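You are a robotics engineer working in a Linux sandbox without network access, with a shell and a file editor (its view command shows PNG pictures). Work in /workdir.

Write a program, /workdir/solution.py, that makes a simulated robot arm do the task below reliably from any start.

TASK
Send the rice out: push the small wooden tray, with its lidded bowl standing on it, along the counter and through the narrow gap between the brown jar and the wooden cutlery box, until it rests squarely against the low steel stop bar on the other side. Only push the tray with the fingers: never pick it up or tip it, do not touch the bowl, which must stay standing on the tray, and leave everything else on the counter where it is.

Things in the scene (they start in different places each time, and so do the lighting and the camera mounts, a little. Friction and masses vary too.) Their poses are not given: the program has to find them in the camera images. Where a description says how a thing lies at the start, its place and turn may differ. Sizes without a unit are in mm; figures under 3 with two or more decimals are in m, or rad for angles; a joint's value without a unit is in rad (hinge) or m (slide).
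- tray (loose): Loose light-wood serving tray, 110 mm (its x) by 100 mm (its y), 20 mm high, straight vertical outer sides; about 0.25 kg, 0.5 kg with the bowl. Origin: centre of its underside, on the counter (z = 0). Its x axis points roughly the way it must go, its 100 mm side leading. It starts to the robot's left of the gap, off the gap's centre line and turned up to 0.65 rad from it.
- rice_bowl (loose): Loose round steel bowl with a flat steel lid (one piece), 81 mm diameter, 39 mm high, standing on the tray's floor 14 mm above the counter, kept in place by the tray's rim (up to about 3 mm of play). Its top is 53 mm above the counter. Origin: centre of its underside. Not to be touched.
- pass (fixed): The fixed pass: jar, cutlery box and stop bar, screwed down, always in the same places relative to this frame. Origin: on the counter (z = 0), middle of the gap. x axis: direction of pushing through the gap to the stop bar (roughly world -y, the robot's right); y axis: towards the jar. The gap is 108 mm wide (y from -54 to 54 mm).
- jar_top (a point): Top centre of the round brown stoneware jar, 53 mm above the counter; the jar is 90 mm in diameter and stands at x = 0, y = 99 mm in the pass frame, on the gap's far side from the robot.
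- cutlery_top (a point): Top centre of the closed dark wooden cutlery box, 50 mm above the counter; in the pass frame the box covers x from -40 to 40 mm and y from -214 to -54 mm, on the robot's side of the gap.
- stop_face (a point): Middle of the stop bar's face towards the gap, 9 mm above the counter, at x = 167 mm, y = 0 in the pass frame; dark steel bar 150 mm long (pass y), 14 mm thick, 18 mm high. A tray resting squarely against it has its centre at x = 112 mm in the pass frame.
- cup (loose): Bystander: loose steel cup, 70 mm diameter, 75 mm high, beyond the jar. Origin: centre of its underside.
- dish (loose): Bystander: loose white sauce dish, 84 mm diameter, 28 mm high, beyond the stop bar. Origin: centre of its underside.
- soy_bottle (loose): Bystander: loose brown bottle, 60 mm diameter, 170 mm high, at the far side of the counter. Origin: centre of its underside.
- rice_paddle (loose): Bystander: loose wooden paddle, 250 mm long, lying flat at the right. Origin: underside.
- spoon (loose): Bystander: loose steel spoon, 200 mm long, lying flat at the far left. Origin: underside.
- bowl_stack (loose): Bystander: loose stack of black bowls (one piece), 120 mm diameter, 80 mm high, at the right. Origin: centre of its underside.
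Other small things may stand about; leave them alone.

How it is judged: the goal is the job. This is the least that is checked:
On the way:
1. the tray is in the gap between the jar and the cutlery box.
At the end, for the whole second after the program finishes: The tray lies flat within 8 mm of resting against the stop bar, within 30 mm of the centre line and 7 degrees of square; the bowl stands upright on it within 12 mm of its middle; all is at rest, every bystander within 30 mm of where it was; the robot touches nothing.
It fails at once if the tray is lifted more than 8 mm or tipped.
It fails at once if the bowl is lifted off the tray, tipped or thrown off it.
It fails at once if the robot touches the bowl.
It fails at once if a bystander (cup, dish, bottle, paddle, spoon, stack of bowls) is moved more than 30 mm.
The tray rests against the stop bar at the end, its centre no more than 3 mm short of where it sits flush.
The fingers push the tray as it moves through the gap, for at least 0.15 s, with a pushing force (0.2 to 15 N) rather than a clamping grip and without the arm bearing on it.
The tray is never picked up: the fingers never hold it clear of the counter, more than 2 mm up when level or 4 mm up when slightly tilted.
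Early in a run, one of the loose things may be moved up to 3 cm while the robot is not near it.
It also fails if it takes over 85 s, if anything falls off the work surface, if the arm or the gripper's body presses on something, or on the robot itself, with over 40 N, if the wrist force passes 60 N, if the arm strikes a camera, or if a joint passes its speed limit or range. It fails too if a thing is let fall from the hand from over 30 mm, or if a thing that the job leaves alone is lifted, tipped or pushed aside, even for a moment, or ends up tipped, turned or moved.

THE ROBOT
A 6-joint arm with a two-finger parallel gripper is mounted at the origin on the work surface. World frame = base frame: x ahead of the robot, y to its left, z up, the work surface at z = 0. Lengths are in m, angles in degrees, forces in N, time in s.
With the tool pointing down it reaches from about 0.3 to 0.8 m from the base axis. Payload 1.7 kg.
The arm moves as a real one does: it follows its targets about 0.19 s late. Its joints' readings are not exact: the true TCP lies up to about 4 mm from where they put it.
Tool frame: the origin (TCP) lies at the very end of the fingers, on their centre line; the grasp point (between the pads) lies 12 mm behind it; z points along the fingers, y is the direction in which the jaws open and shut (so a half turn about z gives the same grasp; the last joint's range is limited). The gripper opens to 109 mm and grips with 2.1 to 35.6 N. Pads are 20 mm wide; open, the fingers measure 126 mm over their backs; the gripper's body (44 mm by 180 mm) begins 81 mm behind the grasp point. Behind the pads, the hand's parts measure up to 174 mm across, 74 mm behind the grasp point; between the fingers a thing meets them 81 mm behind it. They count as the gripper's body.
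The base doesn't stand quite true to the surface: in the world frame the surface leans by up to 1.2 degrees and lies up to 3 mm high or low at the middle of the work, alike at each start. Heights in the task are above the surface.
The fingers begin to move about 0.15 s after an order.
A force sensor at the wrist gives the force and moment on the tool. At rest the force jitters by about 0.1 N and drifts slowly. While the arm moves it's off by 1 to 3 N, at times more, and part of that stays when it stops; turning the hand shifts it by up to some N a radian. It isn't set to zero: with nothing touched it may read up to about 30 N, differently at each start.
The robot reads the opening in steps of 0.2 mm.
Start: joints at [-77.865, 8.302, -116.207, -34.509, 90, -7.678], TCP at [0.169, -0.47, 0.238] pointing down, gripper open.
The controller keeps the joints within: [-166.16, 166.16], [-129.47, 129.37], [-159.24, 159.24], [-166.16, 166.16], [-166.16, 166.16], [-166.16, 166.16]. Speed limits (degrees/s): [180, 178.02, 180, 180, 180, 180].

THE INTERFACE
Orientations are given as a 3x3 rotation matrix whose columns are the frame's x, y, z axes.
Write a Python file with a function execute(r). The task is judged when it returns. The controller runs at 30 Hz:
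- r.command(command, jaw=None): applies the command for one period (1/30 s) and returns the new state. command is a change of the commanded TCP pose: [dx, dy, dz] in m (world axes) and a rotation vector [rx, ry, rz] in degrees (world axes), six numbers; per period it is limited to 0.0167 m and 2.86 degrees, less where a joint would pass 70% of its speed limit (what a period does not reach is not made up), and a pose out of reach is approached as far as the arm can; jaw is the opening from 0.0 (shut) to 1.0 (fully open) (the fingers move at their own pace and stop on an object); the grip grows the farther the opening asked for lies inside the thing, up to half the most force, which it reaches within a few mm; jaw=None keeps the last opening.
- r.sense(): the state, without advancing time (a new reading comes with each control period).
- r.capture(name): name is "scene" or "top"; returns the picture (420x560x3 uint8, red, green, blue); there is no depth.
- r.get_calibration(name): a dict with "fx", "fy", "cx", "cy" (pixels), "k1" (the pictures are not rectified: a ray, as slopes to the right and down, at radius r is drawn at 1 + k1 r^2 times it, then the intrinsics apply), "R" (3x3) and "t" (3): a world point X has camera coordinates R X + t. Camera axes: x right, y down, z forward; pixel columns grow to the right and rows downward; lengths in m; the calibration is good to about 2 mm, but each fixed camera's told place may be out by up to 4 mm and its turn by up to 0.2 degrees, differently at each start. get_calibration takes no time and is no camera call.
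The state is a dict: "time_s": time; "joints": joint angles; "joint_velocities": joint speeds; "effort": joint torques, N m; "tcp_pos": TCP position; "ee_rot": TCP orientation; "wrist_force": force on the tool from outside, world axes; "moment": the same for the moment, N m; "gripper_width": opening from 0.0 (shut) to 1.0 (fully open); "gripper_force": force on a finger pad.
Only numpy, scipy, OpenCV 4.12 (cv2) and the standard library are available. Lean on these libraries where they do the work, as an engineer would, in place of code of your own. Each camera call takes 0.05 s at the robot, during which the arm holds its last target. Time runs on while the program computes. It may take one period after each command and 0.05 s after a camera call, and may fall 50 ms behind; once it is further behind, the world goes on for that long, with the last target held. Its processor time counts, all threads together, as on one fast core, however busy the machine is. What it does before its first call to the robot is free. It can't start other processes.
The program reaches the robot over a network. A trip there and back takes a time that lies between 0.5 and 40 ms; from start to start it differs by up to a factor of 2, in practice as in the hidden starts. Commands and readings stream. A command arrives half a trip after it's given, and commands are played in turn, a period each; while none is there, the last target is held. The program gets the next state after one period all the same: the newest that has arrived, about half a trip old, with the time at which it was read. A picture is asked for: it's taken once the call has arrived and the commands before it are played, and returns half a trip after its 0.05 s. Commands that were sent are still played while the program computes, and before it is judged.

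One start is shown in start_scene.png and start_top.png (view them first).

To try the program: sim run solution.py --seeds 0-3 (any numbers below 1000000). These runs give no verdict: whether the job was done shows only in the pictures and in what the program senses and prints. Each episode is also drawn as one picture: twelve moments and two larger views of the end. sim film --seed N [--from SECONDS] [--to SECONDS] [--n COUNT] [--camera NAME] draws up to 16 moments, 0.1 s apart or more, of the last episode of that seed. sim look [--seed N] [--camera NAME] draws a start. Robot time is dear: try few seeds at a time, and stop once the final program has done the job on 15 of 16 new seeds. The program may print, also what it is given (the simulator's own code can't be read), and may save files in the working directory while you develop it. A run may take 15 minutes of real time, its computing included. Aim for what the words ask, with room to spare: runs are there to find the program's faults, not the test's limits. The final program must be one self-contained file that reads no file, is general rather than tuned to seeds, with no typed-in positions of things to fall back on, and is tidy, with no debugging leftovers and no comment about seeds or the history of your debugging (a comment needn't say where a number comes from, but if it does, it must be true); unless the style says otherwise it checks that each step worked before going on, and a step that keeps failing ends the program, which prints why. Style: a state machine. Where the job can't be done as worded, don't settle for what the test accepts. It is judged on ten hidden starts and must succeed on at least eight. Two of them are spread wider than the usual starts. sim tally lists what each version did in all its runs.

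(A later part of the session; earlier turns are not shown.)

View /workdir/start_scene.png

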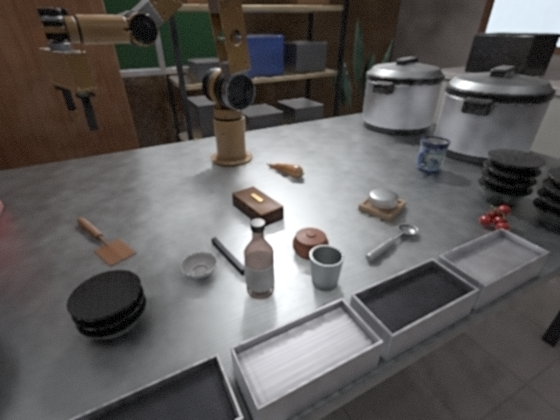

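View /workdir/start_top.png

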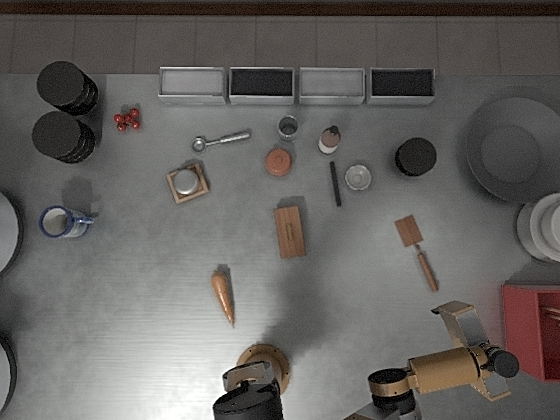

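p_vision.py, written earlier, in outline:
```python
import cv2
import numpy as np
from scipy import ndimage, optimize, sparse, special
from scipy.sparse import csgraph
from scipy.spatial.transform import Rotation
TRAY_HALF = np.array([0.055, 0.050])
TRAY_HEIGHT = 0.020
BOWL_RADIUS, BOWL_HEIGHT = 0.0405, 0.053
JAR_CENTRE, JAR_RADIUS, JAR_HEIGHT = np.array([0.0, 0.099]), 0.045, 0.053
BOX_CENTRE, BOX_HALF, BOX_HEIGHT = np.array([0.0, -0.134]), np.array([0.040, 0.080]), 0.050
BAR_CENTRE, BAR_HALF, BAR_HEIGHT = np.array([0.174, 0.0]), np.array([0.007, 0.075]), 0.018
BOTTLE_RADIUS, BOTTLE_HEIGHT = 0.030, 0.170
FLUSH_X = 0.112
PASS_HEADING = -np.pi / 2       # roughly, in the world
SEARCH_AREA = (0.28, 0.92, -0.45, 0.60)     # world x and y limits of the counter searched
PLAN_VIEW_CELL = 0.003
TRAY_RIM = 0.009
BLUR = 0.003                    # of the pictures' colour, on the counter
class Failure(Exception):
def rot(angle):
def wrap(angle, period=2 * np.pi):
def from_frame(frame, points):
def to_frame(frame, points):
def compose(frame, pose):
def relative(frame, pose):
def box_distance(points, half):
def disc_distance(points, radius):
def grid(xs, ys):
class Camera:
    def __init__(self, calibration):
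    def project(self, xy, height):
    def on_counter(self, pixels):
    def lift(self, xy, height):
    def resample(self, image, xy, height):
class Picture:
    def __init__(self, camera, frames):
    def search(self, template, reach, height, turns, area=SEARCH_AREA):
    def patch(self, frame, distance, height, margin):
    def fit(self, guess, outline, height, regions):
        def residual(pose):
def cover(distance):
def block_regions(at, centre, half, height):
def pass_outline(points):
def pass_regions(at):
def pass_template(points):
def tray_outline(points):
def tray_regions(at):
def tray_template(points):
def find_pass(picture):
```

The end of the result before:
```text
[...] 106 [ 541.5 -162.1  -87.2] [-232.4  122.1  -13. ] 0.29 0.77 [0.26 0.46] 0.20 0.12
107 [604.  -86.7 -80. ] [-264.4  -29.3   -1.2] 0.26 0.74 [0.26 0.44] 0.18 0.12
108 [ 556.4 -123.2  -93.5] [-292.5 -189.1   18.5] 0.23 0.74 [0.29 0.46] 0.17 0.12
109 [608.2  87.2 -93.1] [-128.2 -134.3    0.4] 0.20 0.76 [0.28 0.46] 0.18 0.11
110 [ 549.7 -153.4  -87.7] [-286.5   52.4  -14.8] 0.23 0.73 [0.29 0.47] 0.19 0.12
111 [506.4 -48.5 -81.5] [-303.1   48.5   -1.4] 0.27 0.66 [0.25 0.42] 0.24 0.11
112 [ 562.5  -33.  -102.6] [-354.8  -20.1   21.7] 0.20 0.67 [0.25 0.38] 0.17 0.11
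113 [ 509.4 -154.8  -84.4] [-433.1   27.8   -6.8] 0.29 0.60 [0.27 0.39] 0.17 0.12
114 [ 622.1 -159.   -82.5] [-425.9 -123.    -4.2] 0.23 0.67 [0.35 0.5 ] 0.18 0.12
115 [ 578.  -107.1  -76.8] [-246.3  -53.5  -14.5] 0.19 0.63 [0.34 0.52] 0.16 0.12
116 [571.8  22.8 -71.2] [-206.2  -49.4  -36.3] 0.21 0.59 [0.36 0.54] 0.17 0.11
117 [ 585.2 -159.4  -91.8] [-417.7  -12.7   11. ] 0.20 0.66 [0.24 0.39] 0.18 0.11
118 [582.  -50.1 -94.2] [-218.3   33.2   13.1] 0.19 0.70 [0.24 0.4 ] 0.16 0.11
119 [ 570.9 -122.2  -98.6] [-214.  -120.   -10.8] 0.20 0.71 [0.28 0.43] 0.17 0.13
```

```bash
cd /workdir; cat p_vision.py > e1.py; cat >> e1.py <<'E'
import pickle
def execute(r):
    log=[];ims=[]
    s=r.sense(); cmd=np.r_[s['tcp_pos'],np.arctan2(s['ee_rot'][1,0],s['ee_rot'][0,0])]
    cal={n:r.get_calibration(n) for n in('scene','top')}
    def snap(tag): ims.append((tag,r.sense(),r.capture('top'),r.capture('scene')))
    def step(p,jaw=None,tag=''):
        nonlocal cmd
        d=p-cmd; s=r.command([*d[:3],0,0,np.degrees(d[3])],jaw); cmd=p.copy(); log.append((tag,cmd,s)); return s
    def move(p,v=.3,jaw=None,tag='move'):
        p=np.array(p,float);a=cmd.copy(); n=int(30*max(.4,1.57*np.linalg.norm(p[:3]-a[:3])/v,1.57*abs(p[3]-a[3])/1.2))
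        for i in range(1,n+1): step(a+(p-a)*(1-np.cos(np.pi*i/n))/2,jaw,tag)
    def hold(n,tag='hold'):
        for _ in range(n): s=step(cmd,None,tag)
        return s
    snap('start')
    P=Picture(Camera(cal['top']),[ims[0][2]]);F=find_pass(P);T=find_tray(P,F);print(F,T)
    def touch(v):
        hold(12); f0=np.mean([l[2]['wrist_force'] for l in log[-4:]],0)
        while cmd[2]>-.015:
            s=step(cmd-[0,0,v/30,0],None,'touch')
            if s['wrist_force'][2]-f0[2]>4: break
        print('touch',s['tcp_pos'],cmd,s['time_s'])
        move(cmd+[0,0,.08,0],tag='up')
    move([.45,-.15,.24,-1.57],jaw=.55); snap('a')
    first=True
    for xy in ([-.2,0],[0.03,0],[-.2,-.2],[-.2,.13]):
        w=from_frame(F,xy)
        move([*w,.1,F[2]]); snap('h'); move([*w,.018,F[2]],.15); hold(5); snap('low'); touch(.01)
    w=from_frame(F,[-.18,0]); move([*w,.1,F[2]]);move([*w,.02,F[2]])
    for y in (-.34,1.23): move([*w,.02,y]);hold(10);snap('yaw')
    move([*w,.1,1.23])
    pickle.dump((cal,log,ims,F,T),open('data/e1.pkl','wb'))
E
sim run e1.py --seeds 24
```

```text
seed 24: ran (32.1 s, 0.34 s of it while the program computed)
  peaks (forces smoothed over 0.04 s; joint_speed as a share of its limit): {'wrist_N': 27.74, 'joint_speed': 0.58}
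  printed:
    [ 0.54952463 -0.0878475  -1.51676662] [-0.39042297 -0.07801992 -0.11975127]
    touch [0.53887145 0.11151155 0.00223242] [ 5.38723942e-01  1.11860647e-01 -6.66666667e-04 -1.51676662e+00] 7.9167
    touch [ 5.51288479e-01 -1.18271291e-01 -5.33418838e-04] [ 0.55114473 -0.11780373 -0.00333333 -1.51676662] 13.3
    touch [0.3391625  0.10060985 0.00050789] [ 0.33901579  0.10105996 -0.00233333 -1.51676662] 18.95
    touch [0.66865836 0.11842891 0.00346345] [ 6.68534239e-01  1.18881093e-01  6.66666667e-04 -1.51676662e+00] 24.4417
seed 24 drawn, picture: /workdir/pics/film_3_24.png
1 run
```

```bash
cd /workdir; cat > v4.py <<'E'
import pickle
from p_vision import *
cal,log,ims,F,T=pickle.load(open('data/e1.pkl','rb'))
np.set_printoptions(precision=2,suppress=True,linewidth=200)
for i in range(len(log)-1):
    if log[i][0]=='touch' and log[i+1][0]=='up':
        print()
        for t,c,s in log[i-8:i+10]: print(t,round(s['time_s'],2),c[:3]*1e3,s['tcp_pos']*1e3,s['wrist_force'])
print()
for t,c,s in log[:220:5]: print(t,round(s['time_s'],2),c[:3]*1e3,(s['tcp_pos']-c[:3])*1e3,s['wrist_force'],round(s['gripper_width'],2))
A=[];B=[]
for t,s,top,sc in ims:
    if t in('low','yaw'):
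        for L,im,n in((A,top,'top'),(B,sc,'scene')):
            c=Camera(cal[n]);u,v=c.project(s['tcp_pos'][:2],s['tcp_pos'][2])
            h=110 if n=='top' else 55
            off=0 if n=='top' else 35
            p=cv2.getRectSubPix(im,(2*h,2*h),(u,v-off)); p=cv2.resize(p,(640,640),interpolation=cv2.INTER_CUBIC); cv2.circle(p,(320,int(320+off*320/h)),3,(0,255,0),-1);L.append(p)
cv2.imwrite('v.png',np.vstack([np.hstack(B[i:i+3]) for i in (0,3)])[...,::-1])
cv2.imwrite('v1.png',np.vstack([np.hstack(A[i:i+3]) for i in (0,3)])[...,::-1])
for t,s,top,sc in ims:
    P=Picture(Camera(cal['top']),[top]);x=find_tray(P,F);print(t,s['time_s'],None if x is None else x*[1e3,1e3,57.3])
E
python v4.py
```

View /workdir/v.png

View /workdir/v1.png

```text

touch 7.65 [538.72 111.86   2.  ] [538.72 111.5    4.7 ] [-1.98 -1.82  4.53]
touch 7.68 [538.72 111.86   1.67] [538.73 111.5    4.37] [-2.05 -1.78  4.42]
touch 7.72 [538.72 111.86   1.33] [538.75 111.5    4.04] [-1.96 -1.75  4.48]
touch 7.75 [538.72 111.86   1.  ] [538.75 111.5    3.71] [-2.06 -1.66  4.37]
touch 7.78 [538.72 111.86   0.67] [538.76 111.5    3.38] [-1.94 -1.59  4.38]
touch 7.82 [538.72 111.86   0.33] [538.77 111.5    3.06] [-2.14 -1.74  4.41]
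touch 7.85 [538.72 111.86   0.  ] [538.77 111.5    2.72] [-2.04 -1.77  4.33]
touch 7.88 [538.72 111.86  -0.33] [538.78 111.5    2.4 ] [-1.82 -1.85  4.57]
touch 7.92 [538.72 111.86  -0.67] [538.87 111.51   2.23] [-9.91 -2.89 13.91]
up 7.95 [538.72 111.86   0.7 ] [539.09 111.53   2.21] [-7.91 -2.47 13.33]
up 7.98 [538.72 111.86   4.69] [539.19 111.55   2.16] [-11.7   -2.84  16.96]
up 8.02 [538.72 111.86  11.05] [539.24 111.55   2.11] [-15.91  -3.39  21.38]
up 8.05 [538.72 111.86  19.33] [539.24 111.55   2.12] [-15.43  -3.33  20.48]
up 8.08 [538.72 111.86  28.98] [539.34 111.56   2.29] [-2.75 -1.65  4.72]
up 8.12 [538.72 111.86  39.33] [539.36 111.56   3.2 ] [-1.45 -1.35  3.87]
up 8.15 [538.72 111.86  49.69] [539.02 111.53   5.12] [-2.29 -1.43  2.96]
up 8.18 [538.72 111.86  59.33] [538.99 111.52   8.97] [-1.93 -1.86  2.69]
up 8.22 [538.72 111.86  67.62] [539.35 111.55  14.91] [-1.33 -1.87  2.32]

touch 13.03 [ 551.14 -117.8    -0.67] [ 551.22 -118.26    2.06] [-1.77 -1.74  4.38]
touch 13.07 [ 551.14 -117.8    -1.  ] [ 551.23 -118.26    1.73] [-1.96 -1.91  4.44]
touch 13.1 [ 551.14 -117.8    -1.33] [ 551.23 -118.26    1.4 ] [-2.22 -1.66  4.5 ]
touch 13.13 [ 551.14 -117.8    -1.67] [ 551.23 -118.26    1.07] [-2.06 -1.71  4.38]
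touch 13.17 [ 551.14 -117.8    -2.  ] [ 551.23 -118.26    0.74] [-1.84 -1.7   4.43]
touch 13.2 [ 551.14 -117.8    -2.33] [ 551.23 -118.26    0.4 ] [-1.82 -1.69  4.43]
touch 13.23 [ 551.14 -117.8    -2.67] [ 551.24 -118.26    0.07] [-1.76 -1.77  4.52]
touch 13.27 [ 551.14 -117.8    -3.  ] [ 551.24 -118.26   -0.26] [-1.77 -1.8   4.53]
touch 13.3 [ 551.14 -117.8    -3.33] [ 551.29 -118.27   -0.53] [-4.75 -1.34  9.24]
up 13.33 [ 551.14 -117.8    -1.97] [ 551.38 -118.3    -0.63] [-12.97   0.79  17.19]
up 13.37 [ 551.14 -117.8     2.03] [ 551.55 -118.35   -0.64] [-11.     0.64  16.21]
up 13.4 [ 551.14 -117.8     8.38] [ 551.63 -118.37   -0.67] [-12.55   1.01  18.2 ]
up 13.43 [ 551.14 -117.8    16.67] [ 551.63 -118.37   -0.67] [-12.47   1.11  17.75]
up 13.47 [ 551.14 -117.8    26.31] [ 551.68 -118.39   -0.53] [-3.97 -0.94  5.79]
up 13.5 [ 551.14 -117.8    36.67] [ 551.8  -118.44    0.46] [-1.57 -1.64  3.96]
up 13.53 [ 551.14 -117.8    47.02] [ 551.5  -118.35    2.41] [-1.98 -1.8   2.6 ]
up 13.57 [ 551.14 -117.8    56.67] [ 551.51 -118.36    6.35] [-2.15 -2.1   2.26]
up 13.6 [ 551.14 -117.8    64.95] [ 551.79 -118.45   12.3 ] [-2.78 -1.4   2.87]

touch 18.68 [339.02 101.06   0.33] [339.11 100.6    3.07] [-1.79 -1.57  4.34]
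touch 18.72 [339.02 101.06   0.  ] [339.11 100.6    2.74] [-1.64 -1.76  4.43]
touch 18.75 [339.02 101.06  -0.33] [339.11 100.6    2.41] [-1.62 -1.67  4.43]
touch 18.78 [339.02 101.06  -0.67] [339.11 100.61   2.07] [-1.67 -1.57  4.6 ]
touch 18.82 [339.02 101.06  -1.  ] [339.11 100.6    1.74] [-1.73 -1.58  4.31]
touch 18.85 [339.02 101.06  -1.33] [339.11 100.61   1.41] [-1.74 -1.69  4.49]
touch 18.88 [339.02 101.06  -1.67] [339.11 100.6    1.07] [-1.68 -1.76  4.41]
touch 18.92 [339.02 101.06  -2.  ] [339.11 100.61   0.74] [-1.69 -1.88  4.24]
touch 18.95 [339.02 101.06  -2.33] [339.16 100.61   0.51] [-5.8  -2.3  11.43]
up 18.98 [339.02 101.06  -0.97] [339.22 100.61   0.44] [-11.34  -3.12  17.17]
up 19.02 [339.02 101.06   3.03] [339.27 100.62   0.37] [-16.65  -3.99  24.07]
up 19.05 [339.02 101.06   9.38] [339.31 100.62   0.33] [-20.52  -4.29  29.15]
up 19.08 [339.02 101.06  17.67] [339.32 100.62   0.34] [-20.12  -4.18  26.87]
up 19.12 [339.02 101.06  27.31] [339.71 100.65   0.7 ] [-0.42 -2.14  4.61]
up 19.15 [339.02 101.06  37.67] [339.39 100.62   1.29] [-1.6  -2.26  3.83]
up 19.18 [339.02 101.06  48.02] [339.   100.58   3.06] [-1.8  -1.59  3.32]
up 19.22 [339.02 101.06  57.67] [338.66 100.56   6.69] [-1.31 -1.38  2.96]
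up 19.25 [339.02 101.06  65.95] [338.57 100.55  12.3 ] [-0.68 -1.83  2.87]

touch 24.18 [668.53 118.88   3.33] [668.53 118.42   6.  ] [-1.86 -1.67  4.26]
touch 24.21 [668.53 118.88   3.  ] [668.55 118.42   5.67] [-1.88 -1.64  4.25]
touch 24.24 [668.53 118.88   2.67] [668.56 118.42   5.35] [-1.85 -1.68  4.3 ]
touch 24.27 [668.53 118.88   2.33] [668.57 118.42   5.03] [-1.81 -1.57  4.34]
touch 24.31 [668.53 118.88   2.  ] [668.58 118.42   4.7 ] [-1.68 -1.58  4.37]
touch 24.34 [668.53 118.88   1.67] [668.59 118.42   4.37] [-1.68 -1.85  4.37]
touch 24.38 [668.53 118.88   1.33] [668.6  118.42   4.05] [-1.69 -1.68  4.37]
touch 24.41 [668.53 118.88   1.  ] [668.6  118.42   3.72] [-1.81 -1.71  4.5 ]
touch 24.44 [668.53 118.88   0.67] [668.66 118.43   3.46] [-5.38 -1.98  9.1 ]
up 24.48 [668.53 118.88   2.03] [668.84 118.44   3.41] [-8.94 -2.51 12.45]
up 24.51 [668.53 118.88   6.03] [669.01 118.46   3.38] [-9.29 -2.4  12.99]
up 24.54 [668.53 118.88  12.38] [669.12 118.47   3.36] [-9.54 -2.34 13.55]
up 24.57 [668.53 118.88  20.67] [669.14 118.47   3.38] [-7.2  -2.06 11.55]
up 24.61 [668.53 118.88  30.31] [669.13 118.47   3.41] [-5.67 -1.92  9.32]
up 24.64 [668.53 118.88  40.67] [669.22 118.46   4.13] [-1.79 -1.78  3.42]
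up 24.68 [668.53 118.88  51.02] [669.01 118.45   6.08] [-2.08 -2.05  2.99]
up 24.71 [668.53 118.88  60.67] [668.74 118.43   9.84] [-1.83 -1.85  2.85]
up 24.74 [668.53 118.88  68.95] [668.89 118.44  15.79] [-2.52 -1.85  3.46]

move 0.5 [ 169.56 -469.76  237.66] [-0.16 -0.18 -0.  ] [-2.05 -2.43  4.27] 1.0
move 0.67 [ 175.08 -463.46  237.71] [-5.66 -6.51  0.61] [-2.58 -2.58  4.15] 0.98
move 0.83 [ 188.2  -448.51  237.81] [-14.11 -16.28   1.01] [-2.33 -2.31  3.79] 0.76
move 1.0 [ 208.16 -425.75  237.98] [-21.48 -24.46   0.33] [-3.02 -2.75  4.31] 0.57
move 1.17 [ 233.85 -396.46  238.2 ] [-28.15 -32.43   0.49] [-1.99 -2.3   3.49] 0.55
move 1.33 [ 263.81 -362.29  238.45] [-33.36 -38.68   0.62] [-2.93 -2.46  3.92] 0.55
move 1.5 [ 296.36 -325.18  238.72] [-36.67 -42.8    0.79] [-2.3  -2.74  4.08] 0.55
move 1.67 [ 329.67 -287.2   239.  ] [-37.83 -44.68   1.12] [-2.72 -1.78  4.34] 0.55
move 1.83 [ 361.84 -250.52  239.26] [-36.82 -44.06   1.49] [-1.57 -2.14  4.32] 0.55
move 2.0 [ 391.08 -217.18  239.51] [-35.22 -39.4    1.22] [-1.86 -1.48  3.72] 0.55
move 2.17 [ 415.73 -189.07  239.71] [-30.89 -33.52   1.69] [-1.52 -1.89  3.97] 0.55
move 2.33 [ 434.4  -167.78  239.87] [-24.32 -26.09   1.87] [-2.22 -1.01  5.25] 0.55
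move 2.5 [ 446.05 -154.51  239.97] [-16.26 -17.11   2.22] [-1.78 -1.49  5.03] 0.55
move 2.67 [ 450. -150.  240.] [-7.2  -7.15  2.6 ] [-1.61 -1.4   4.55] 0.55
move 2.96 [ 452.35 -143.05  236.29] [-2.82 -7.5   4.8 ] [-1.79 -2.09  4.51] 0.55
move 3.12 [ 459.17 -122.94  225.53] [ -6.53 -21.33  12.92] [-2.14 -2.04  4.9 ] 0.55
move 3.29 [469.72 -91.81 208.89] [-10.23 -34.04  19.7 ] [-1.37 -1.98  4.9 ] 0.55
move 3.46 [482.88 -52.96 188.12] [-13.48 -43.54  24.44] [-2.47 -2.84  5.11] 0.55
move 3.62 [497.26 -10.51 165.42] [-15.02 -48.81  27.26] [-2.06 -2.27  3.94] 0.55
move 3.79 [511.34  31.04 143.21] [-16.3  -48.63  26.06] [-1.91 -1.42  4.18] 0.55
move 3.96 [523.61  67.26 123.85] [-16.96 -43.32  21.33] [-2.38 -1.47  3.9 ] 0.55
move 4.12 [532.78  94.32 109.38] [-14.05 -33.65  15.93] [-1.94 -1.65  4.45] 0.55
move 4.29 [537.87 109.34 101.35] [-10.11 -20.29   8.41] [-2.25 -1.36  3.91] 0.55
move 4.59 [538.72 111.86  98.71] [-1.47 -1.85  2.01] [-2.08 -1.73  4.26] 0.55
move 4.76 [538.72 111.86  85.13] [ 0.41 -1.01 15.05] [-2.15 -1.78  4.64] 0.55
move 4.92 [538.72 111.86  61.57] [ 3.18 -0.53 28.38] [-1.59 -2.07  5.07] 0.55
move 5.09 [538.72 111.86  37.03] [ 3.21 -0.47 30.66] [-2.09 -1.53  4.76] 0.55
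move 5.26 [538.72 111.86  20.88] [ 2.59 -0.52 22.16] [-1.91 -1.34  4.39] 0.55
hold 5.42 [538.72 111.86  18.  ] [ 1.07 -0.64  6.78] [-2.02 -1.6   3.69] 0.55
hold 5.72 [538.72 111.86  18.  ] [ 1.18 -0.46  2.3 ] [-2.   -1.88  4.48] 0.55
hold 5.88 [538.72 111.86  18.  ] [ 0.63 -0.31  1.69] [-1.9  -1.62  4.37] 0.55
hold 6.05 [538.72 111.86  18.  ] [ 0.29 -0.34  1.15] [-1.94 -1.79  4.43] 0.55
touch 6.22 [538.72 111.86  16.33] [ 0.22 -0.34  2.5 ] [-2.09 -1.98  4.43] 0.55
touch 6.38 [538.72 111.86  14.67] [-0.05 -0.37  2.65] [-1.97 -1.97  4.39] 0.55
touch 6.55 [538.72 111.86  13.  ] [-0.38 -0.39  2.42] [-1.78 -1.7   4.51] 0.55
touch 6.72 [538.72 111.86  11.33] [-0.65 -0.41  2.3 ] [-1.89 -1.77  4.53] 0.55
touch 6.88 [538.72 111.86   9.67] [-0.93 -0.44  2.17] [-1.69 -1.95  4.29] 0.55
touch 7.05 [538.72 111.86   8.  ] [-1.24 -0.46  2.01] [-1.86 -1.55  4.65] 0.55
touch 7.22 [538.72 111.86   6.33] [-0.72 -0.42  2.3 ] [-1.88 -1.84  4.6 ] 0.55
touch 7.38 [538.72 111.86   4.67] [-0.22 -0.38  2.58] [-1.89 -1.87  4.49] 0.55
touch 7.55 [538.72 111.86   3.  ] [-0.05 -0.37  2.67] [-1.82 -1.89  4.61] 0.55
touch 7.72 [538.72 111.86   1.33] [ 0.02 -0.36  2.71] [-1.96 -1.75  4.48] 0.55
touch 7.88 [538.72 111.86  -0.33] [ 0.05 -0.36  2.73] [-1.82 -1.85  4.57] 0.55
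up 8.05 [538.72 111.86  19.33] [  0.52  -0.31 -17.21] [-15.43  -3.33  20.48] 0.55
start 0.0 [-390.42  -78.02   -6.86]
a 2.6667 [-390.29  -77.88   -6.85]
h 4.3917 [-390.26  -77.9    -6.66]
low 5.525 [-390.33  -77.84   -6.62]
h 9.5167 [-390.34  -77.92   -6.96]
low 10.6417 [-390.39  -78.     -6.98]
h 15.2667 [-390.47  -78.     -6.91]
low 16.3917 [-390.34  -77.92   -6.73]
h 21.05 [-390.23  -77.88   -6.65]
low 22.1833 [-390.38  -77.74   -6.83]
yaw 27.775 [-390.26  -77.8    -6.67]
yaw 30.2667 [-390.27  -77.8    -6.61]
```

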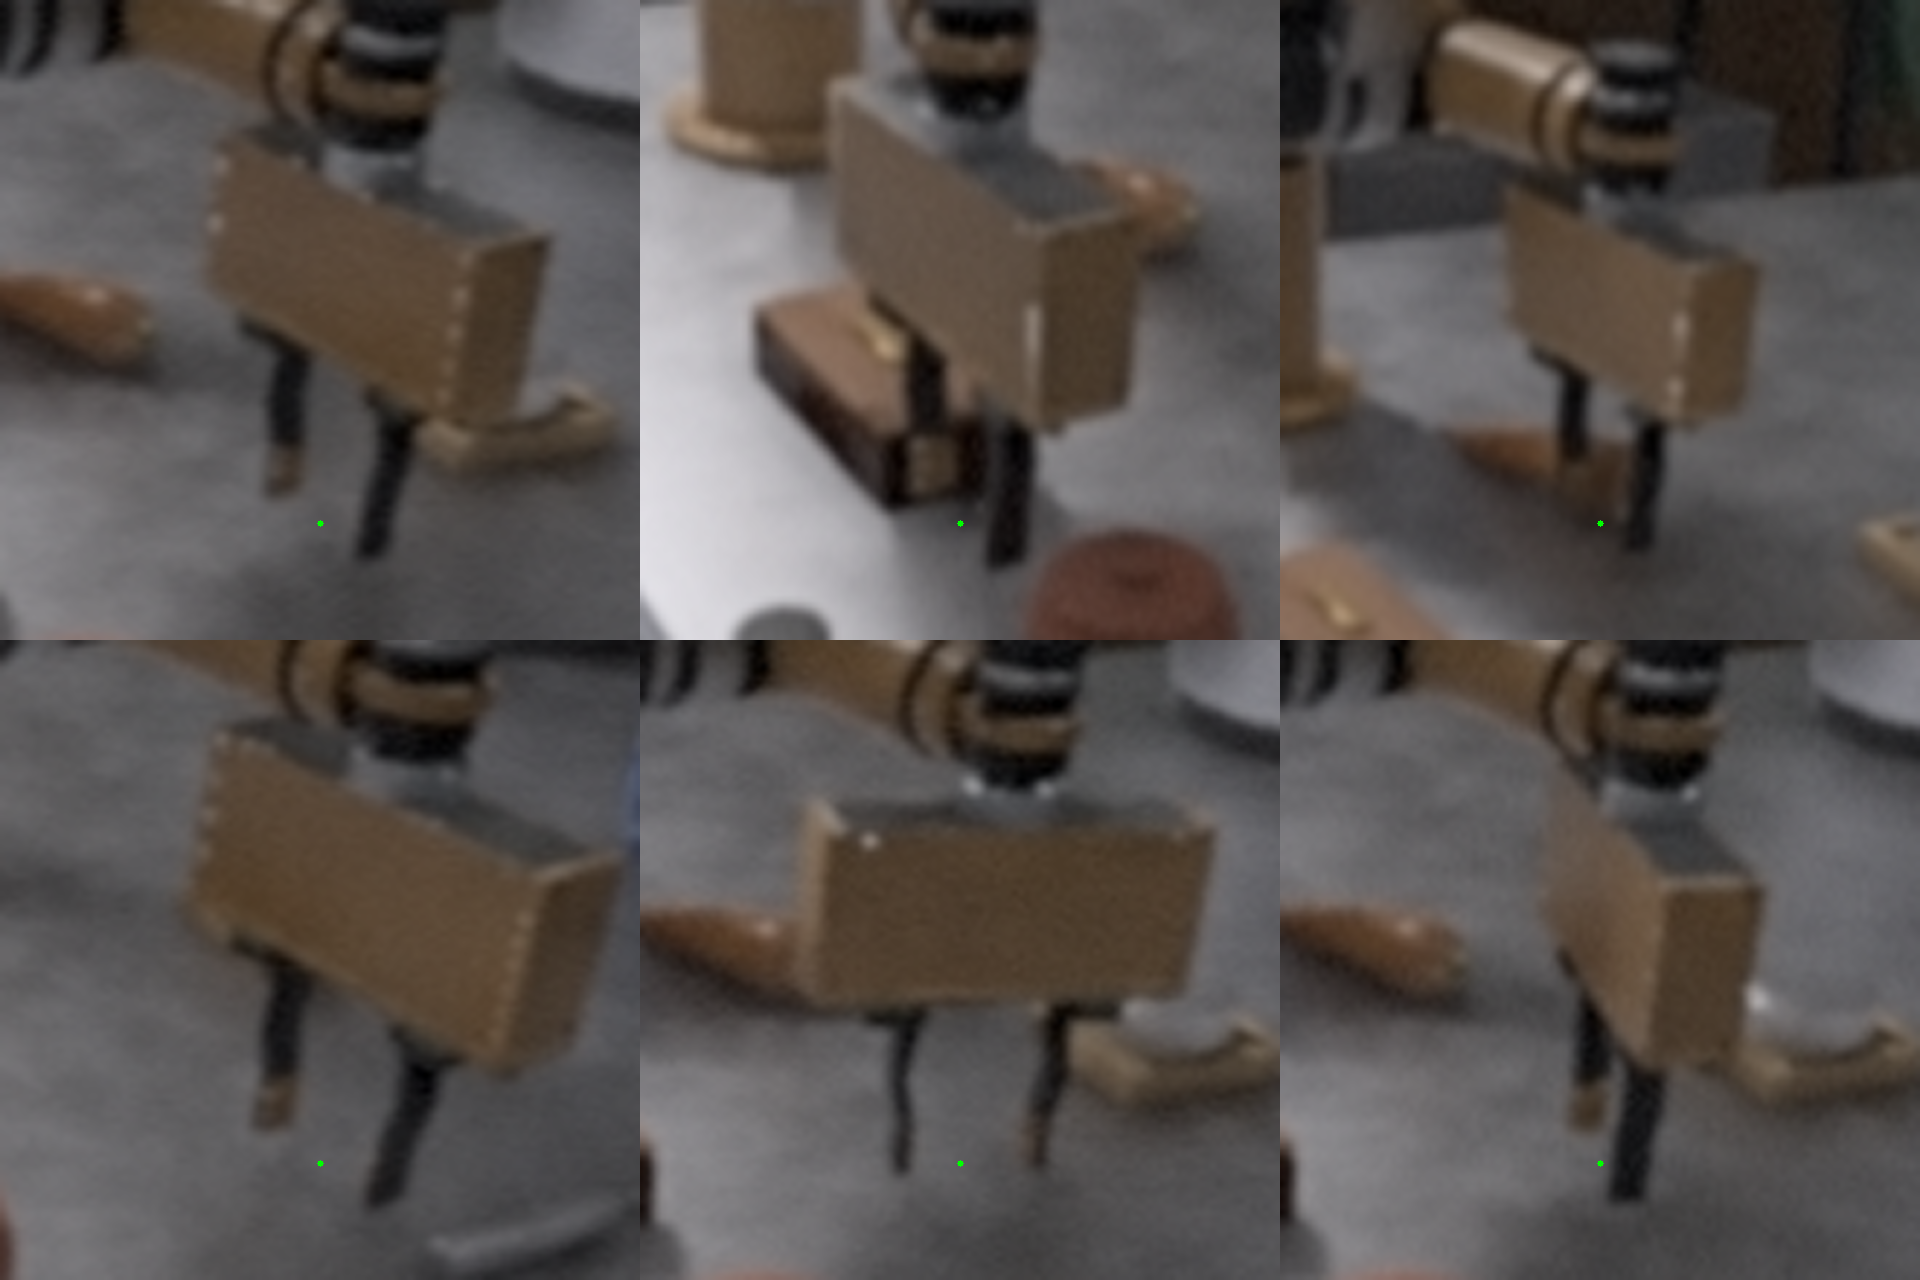

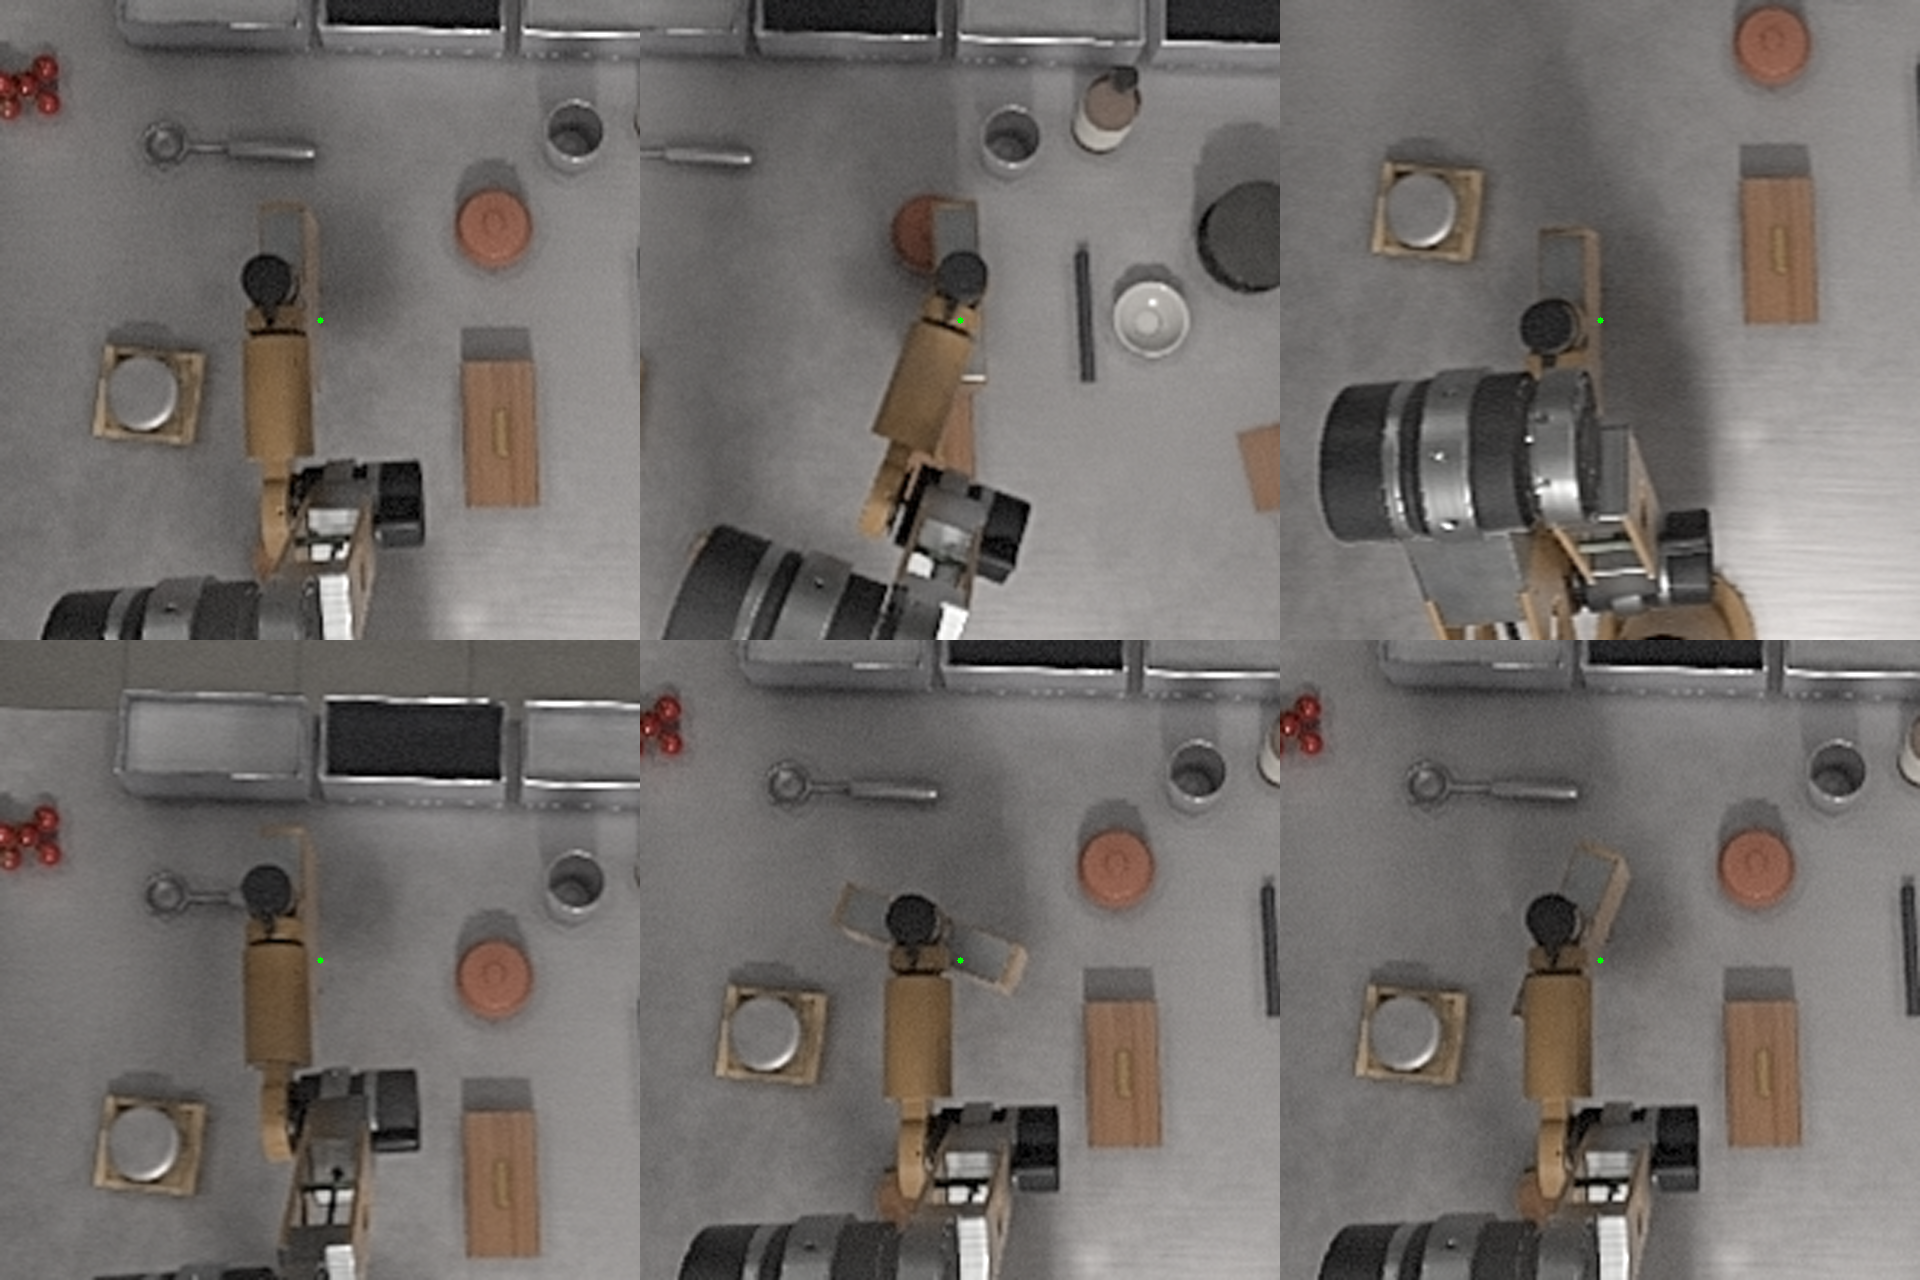

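```bash
cd /workdir; cat > t_obs.py <<'E'
import pickle,time,sys
from p_vision import *
d=pickle.load(open('data/c00_-90204.pkl','rb')); cam=Camera(d['cal']['top'])
poses=pickle.load(open('poses.pkl','rb'))
A=[]
for s in (0,1,5,8,27,32,41,49,60,69,72,76):
    im=cv2.imread(f'looks/top_{s}.png')
    g=np.log(cv2.GaussianBlur(im.astype('f4').mean(2),(0,0),.7)+10)
    k=cv2.getStructuringElement(cv2.MORPH_ELLIPSE,(9,9))
    th=cv2.morphologyEx(g,cv2.MORPH_TOPHAT,k); bh=cv2.morphologyEx(g,cv2.MORPH_BLACKHAT,k)
    o=np.dstack([bh*600,0*bh,th*600]); o[...,1]=(th>.2)*255
    a=np.hstack([im[100:280,130:370],o[100:280,130:370].clip(0,255)])
    A.append(cv2.resize(a,None,fx=1.4,fy=1.4))
cv2.imwrite('v.png',np.vstack([np.hstack(A[i:i+3]) for i in range(0,12,3)]))
E
python t_obs.py
```

View /workdir/v.png

```text
[ WARN:0@0.700] global loadsave.cpp:1063 imwrite_ Unsupported depth image for selected encoder is fallbacked to CV_8U.
```

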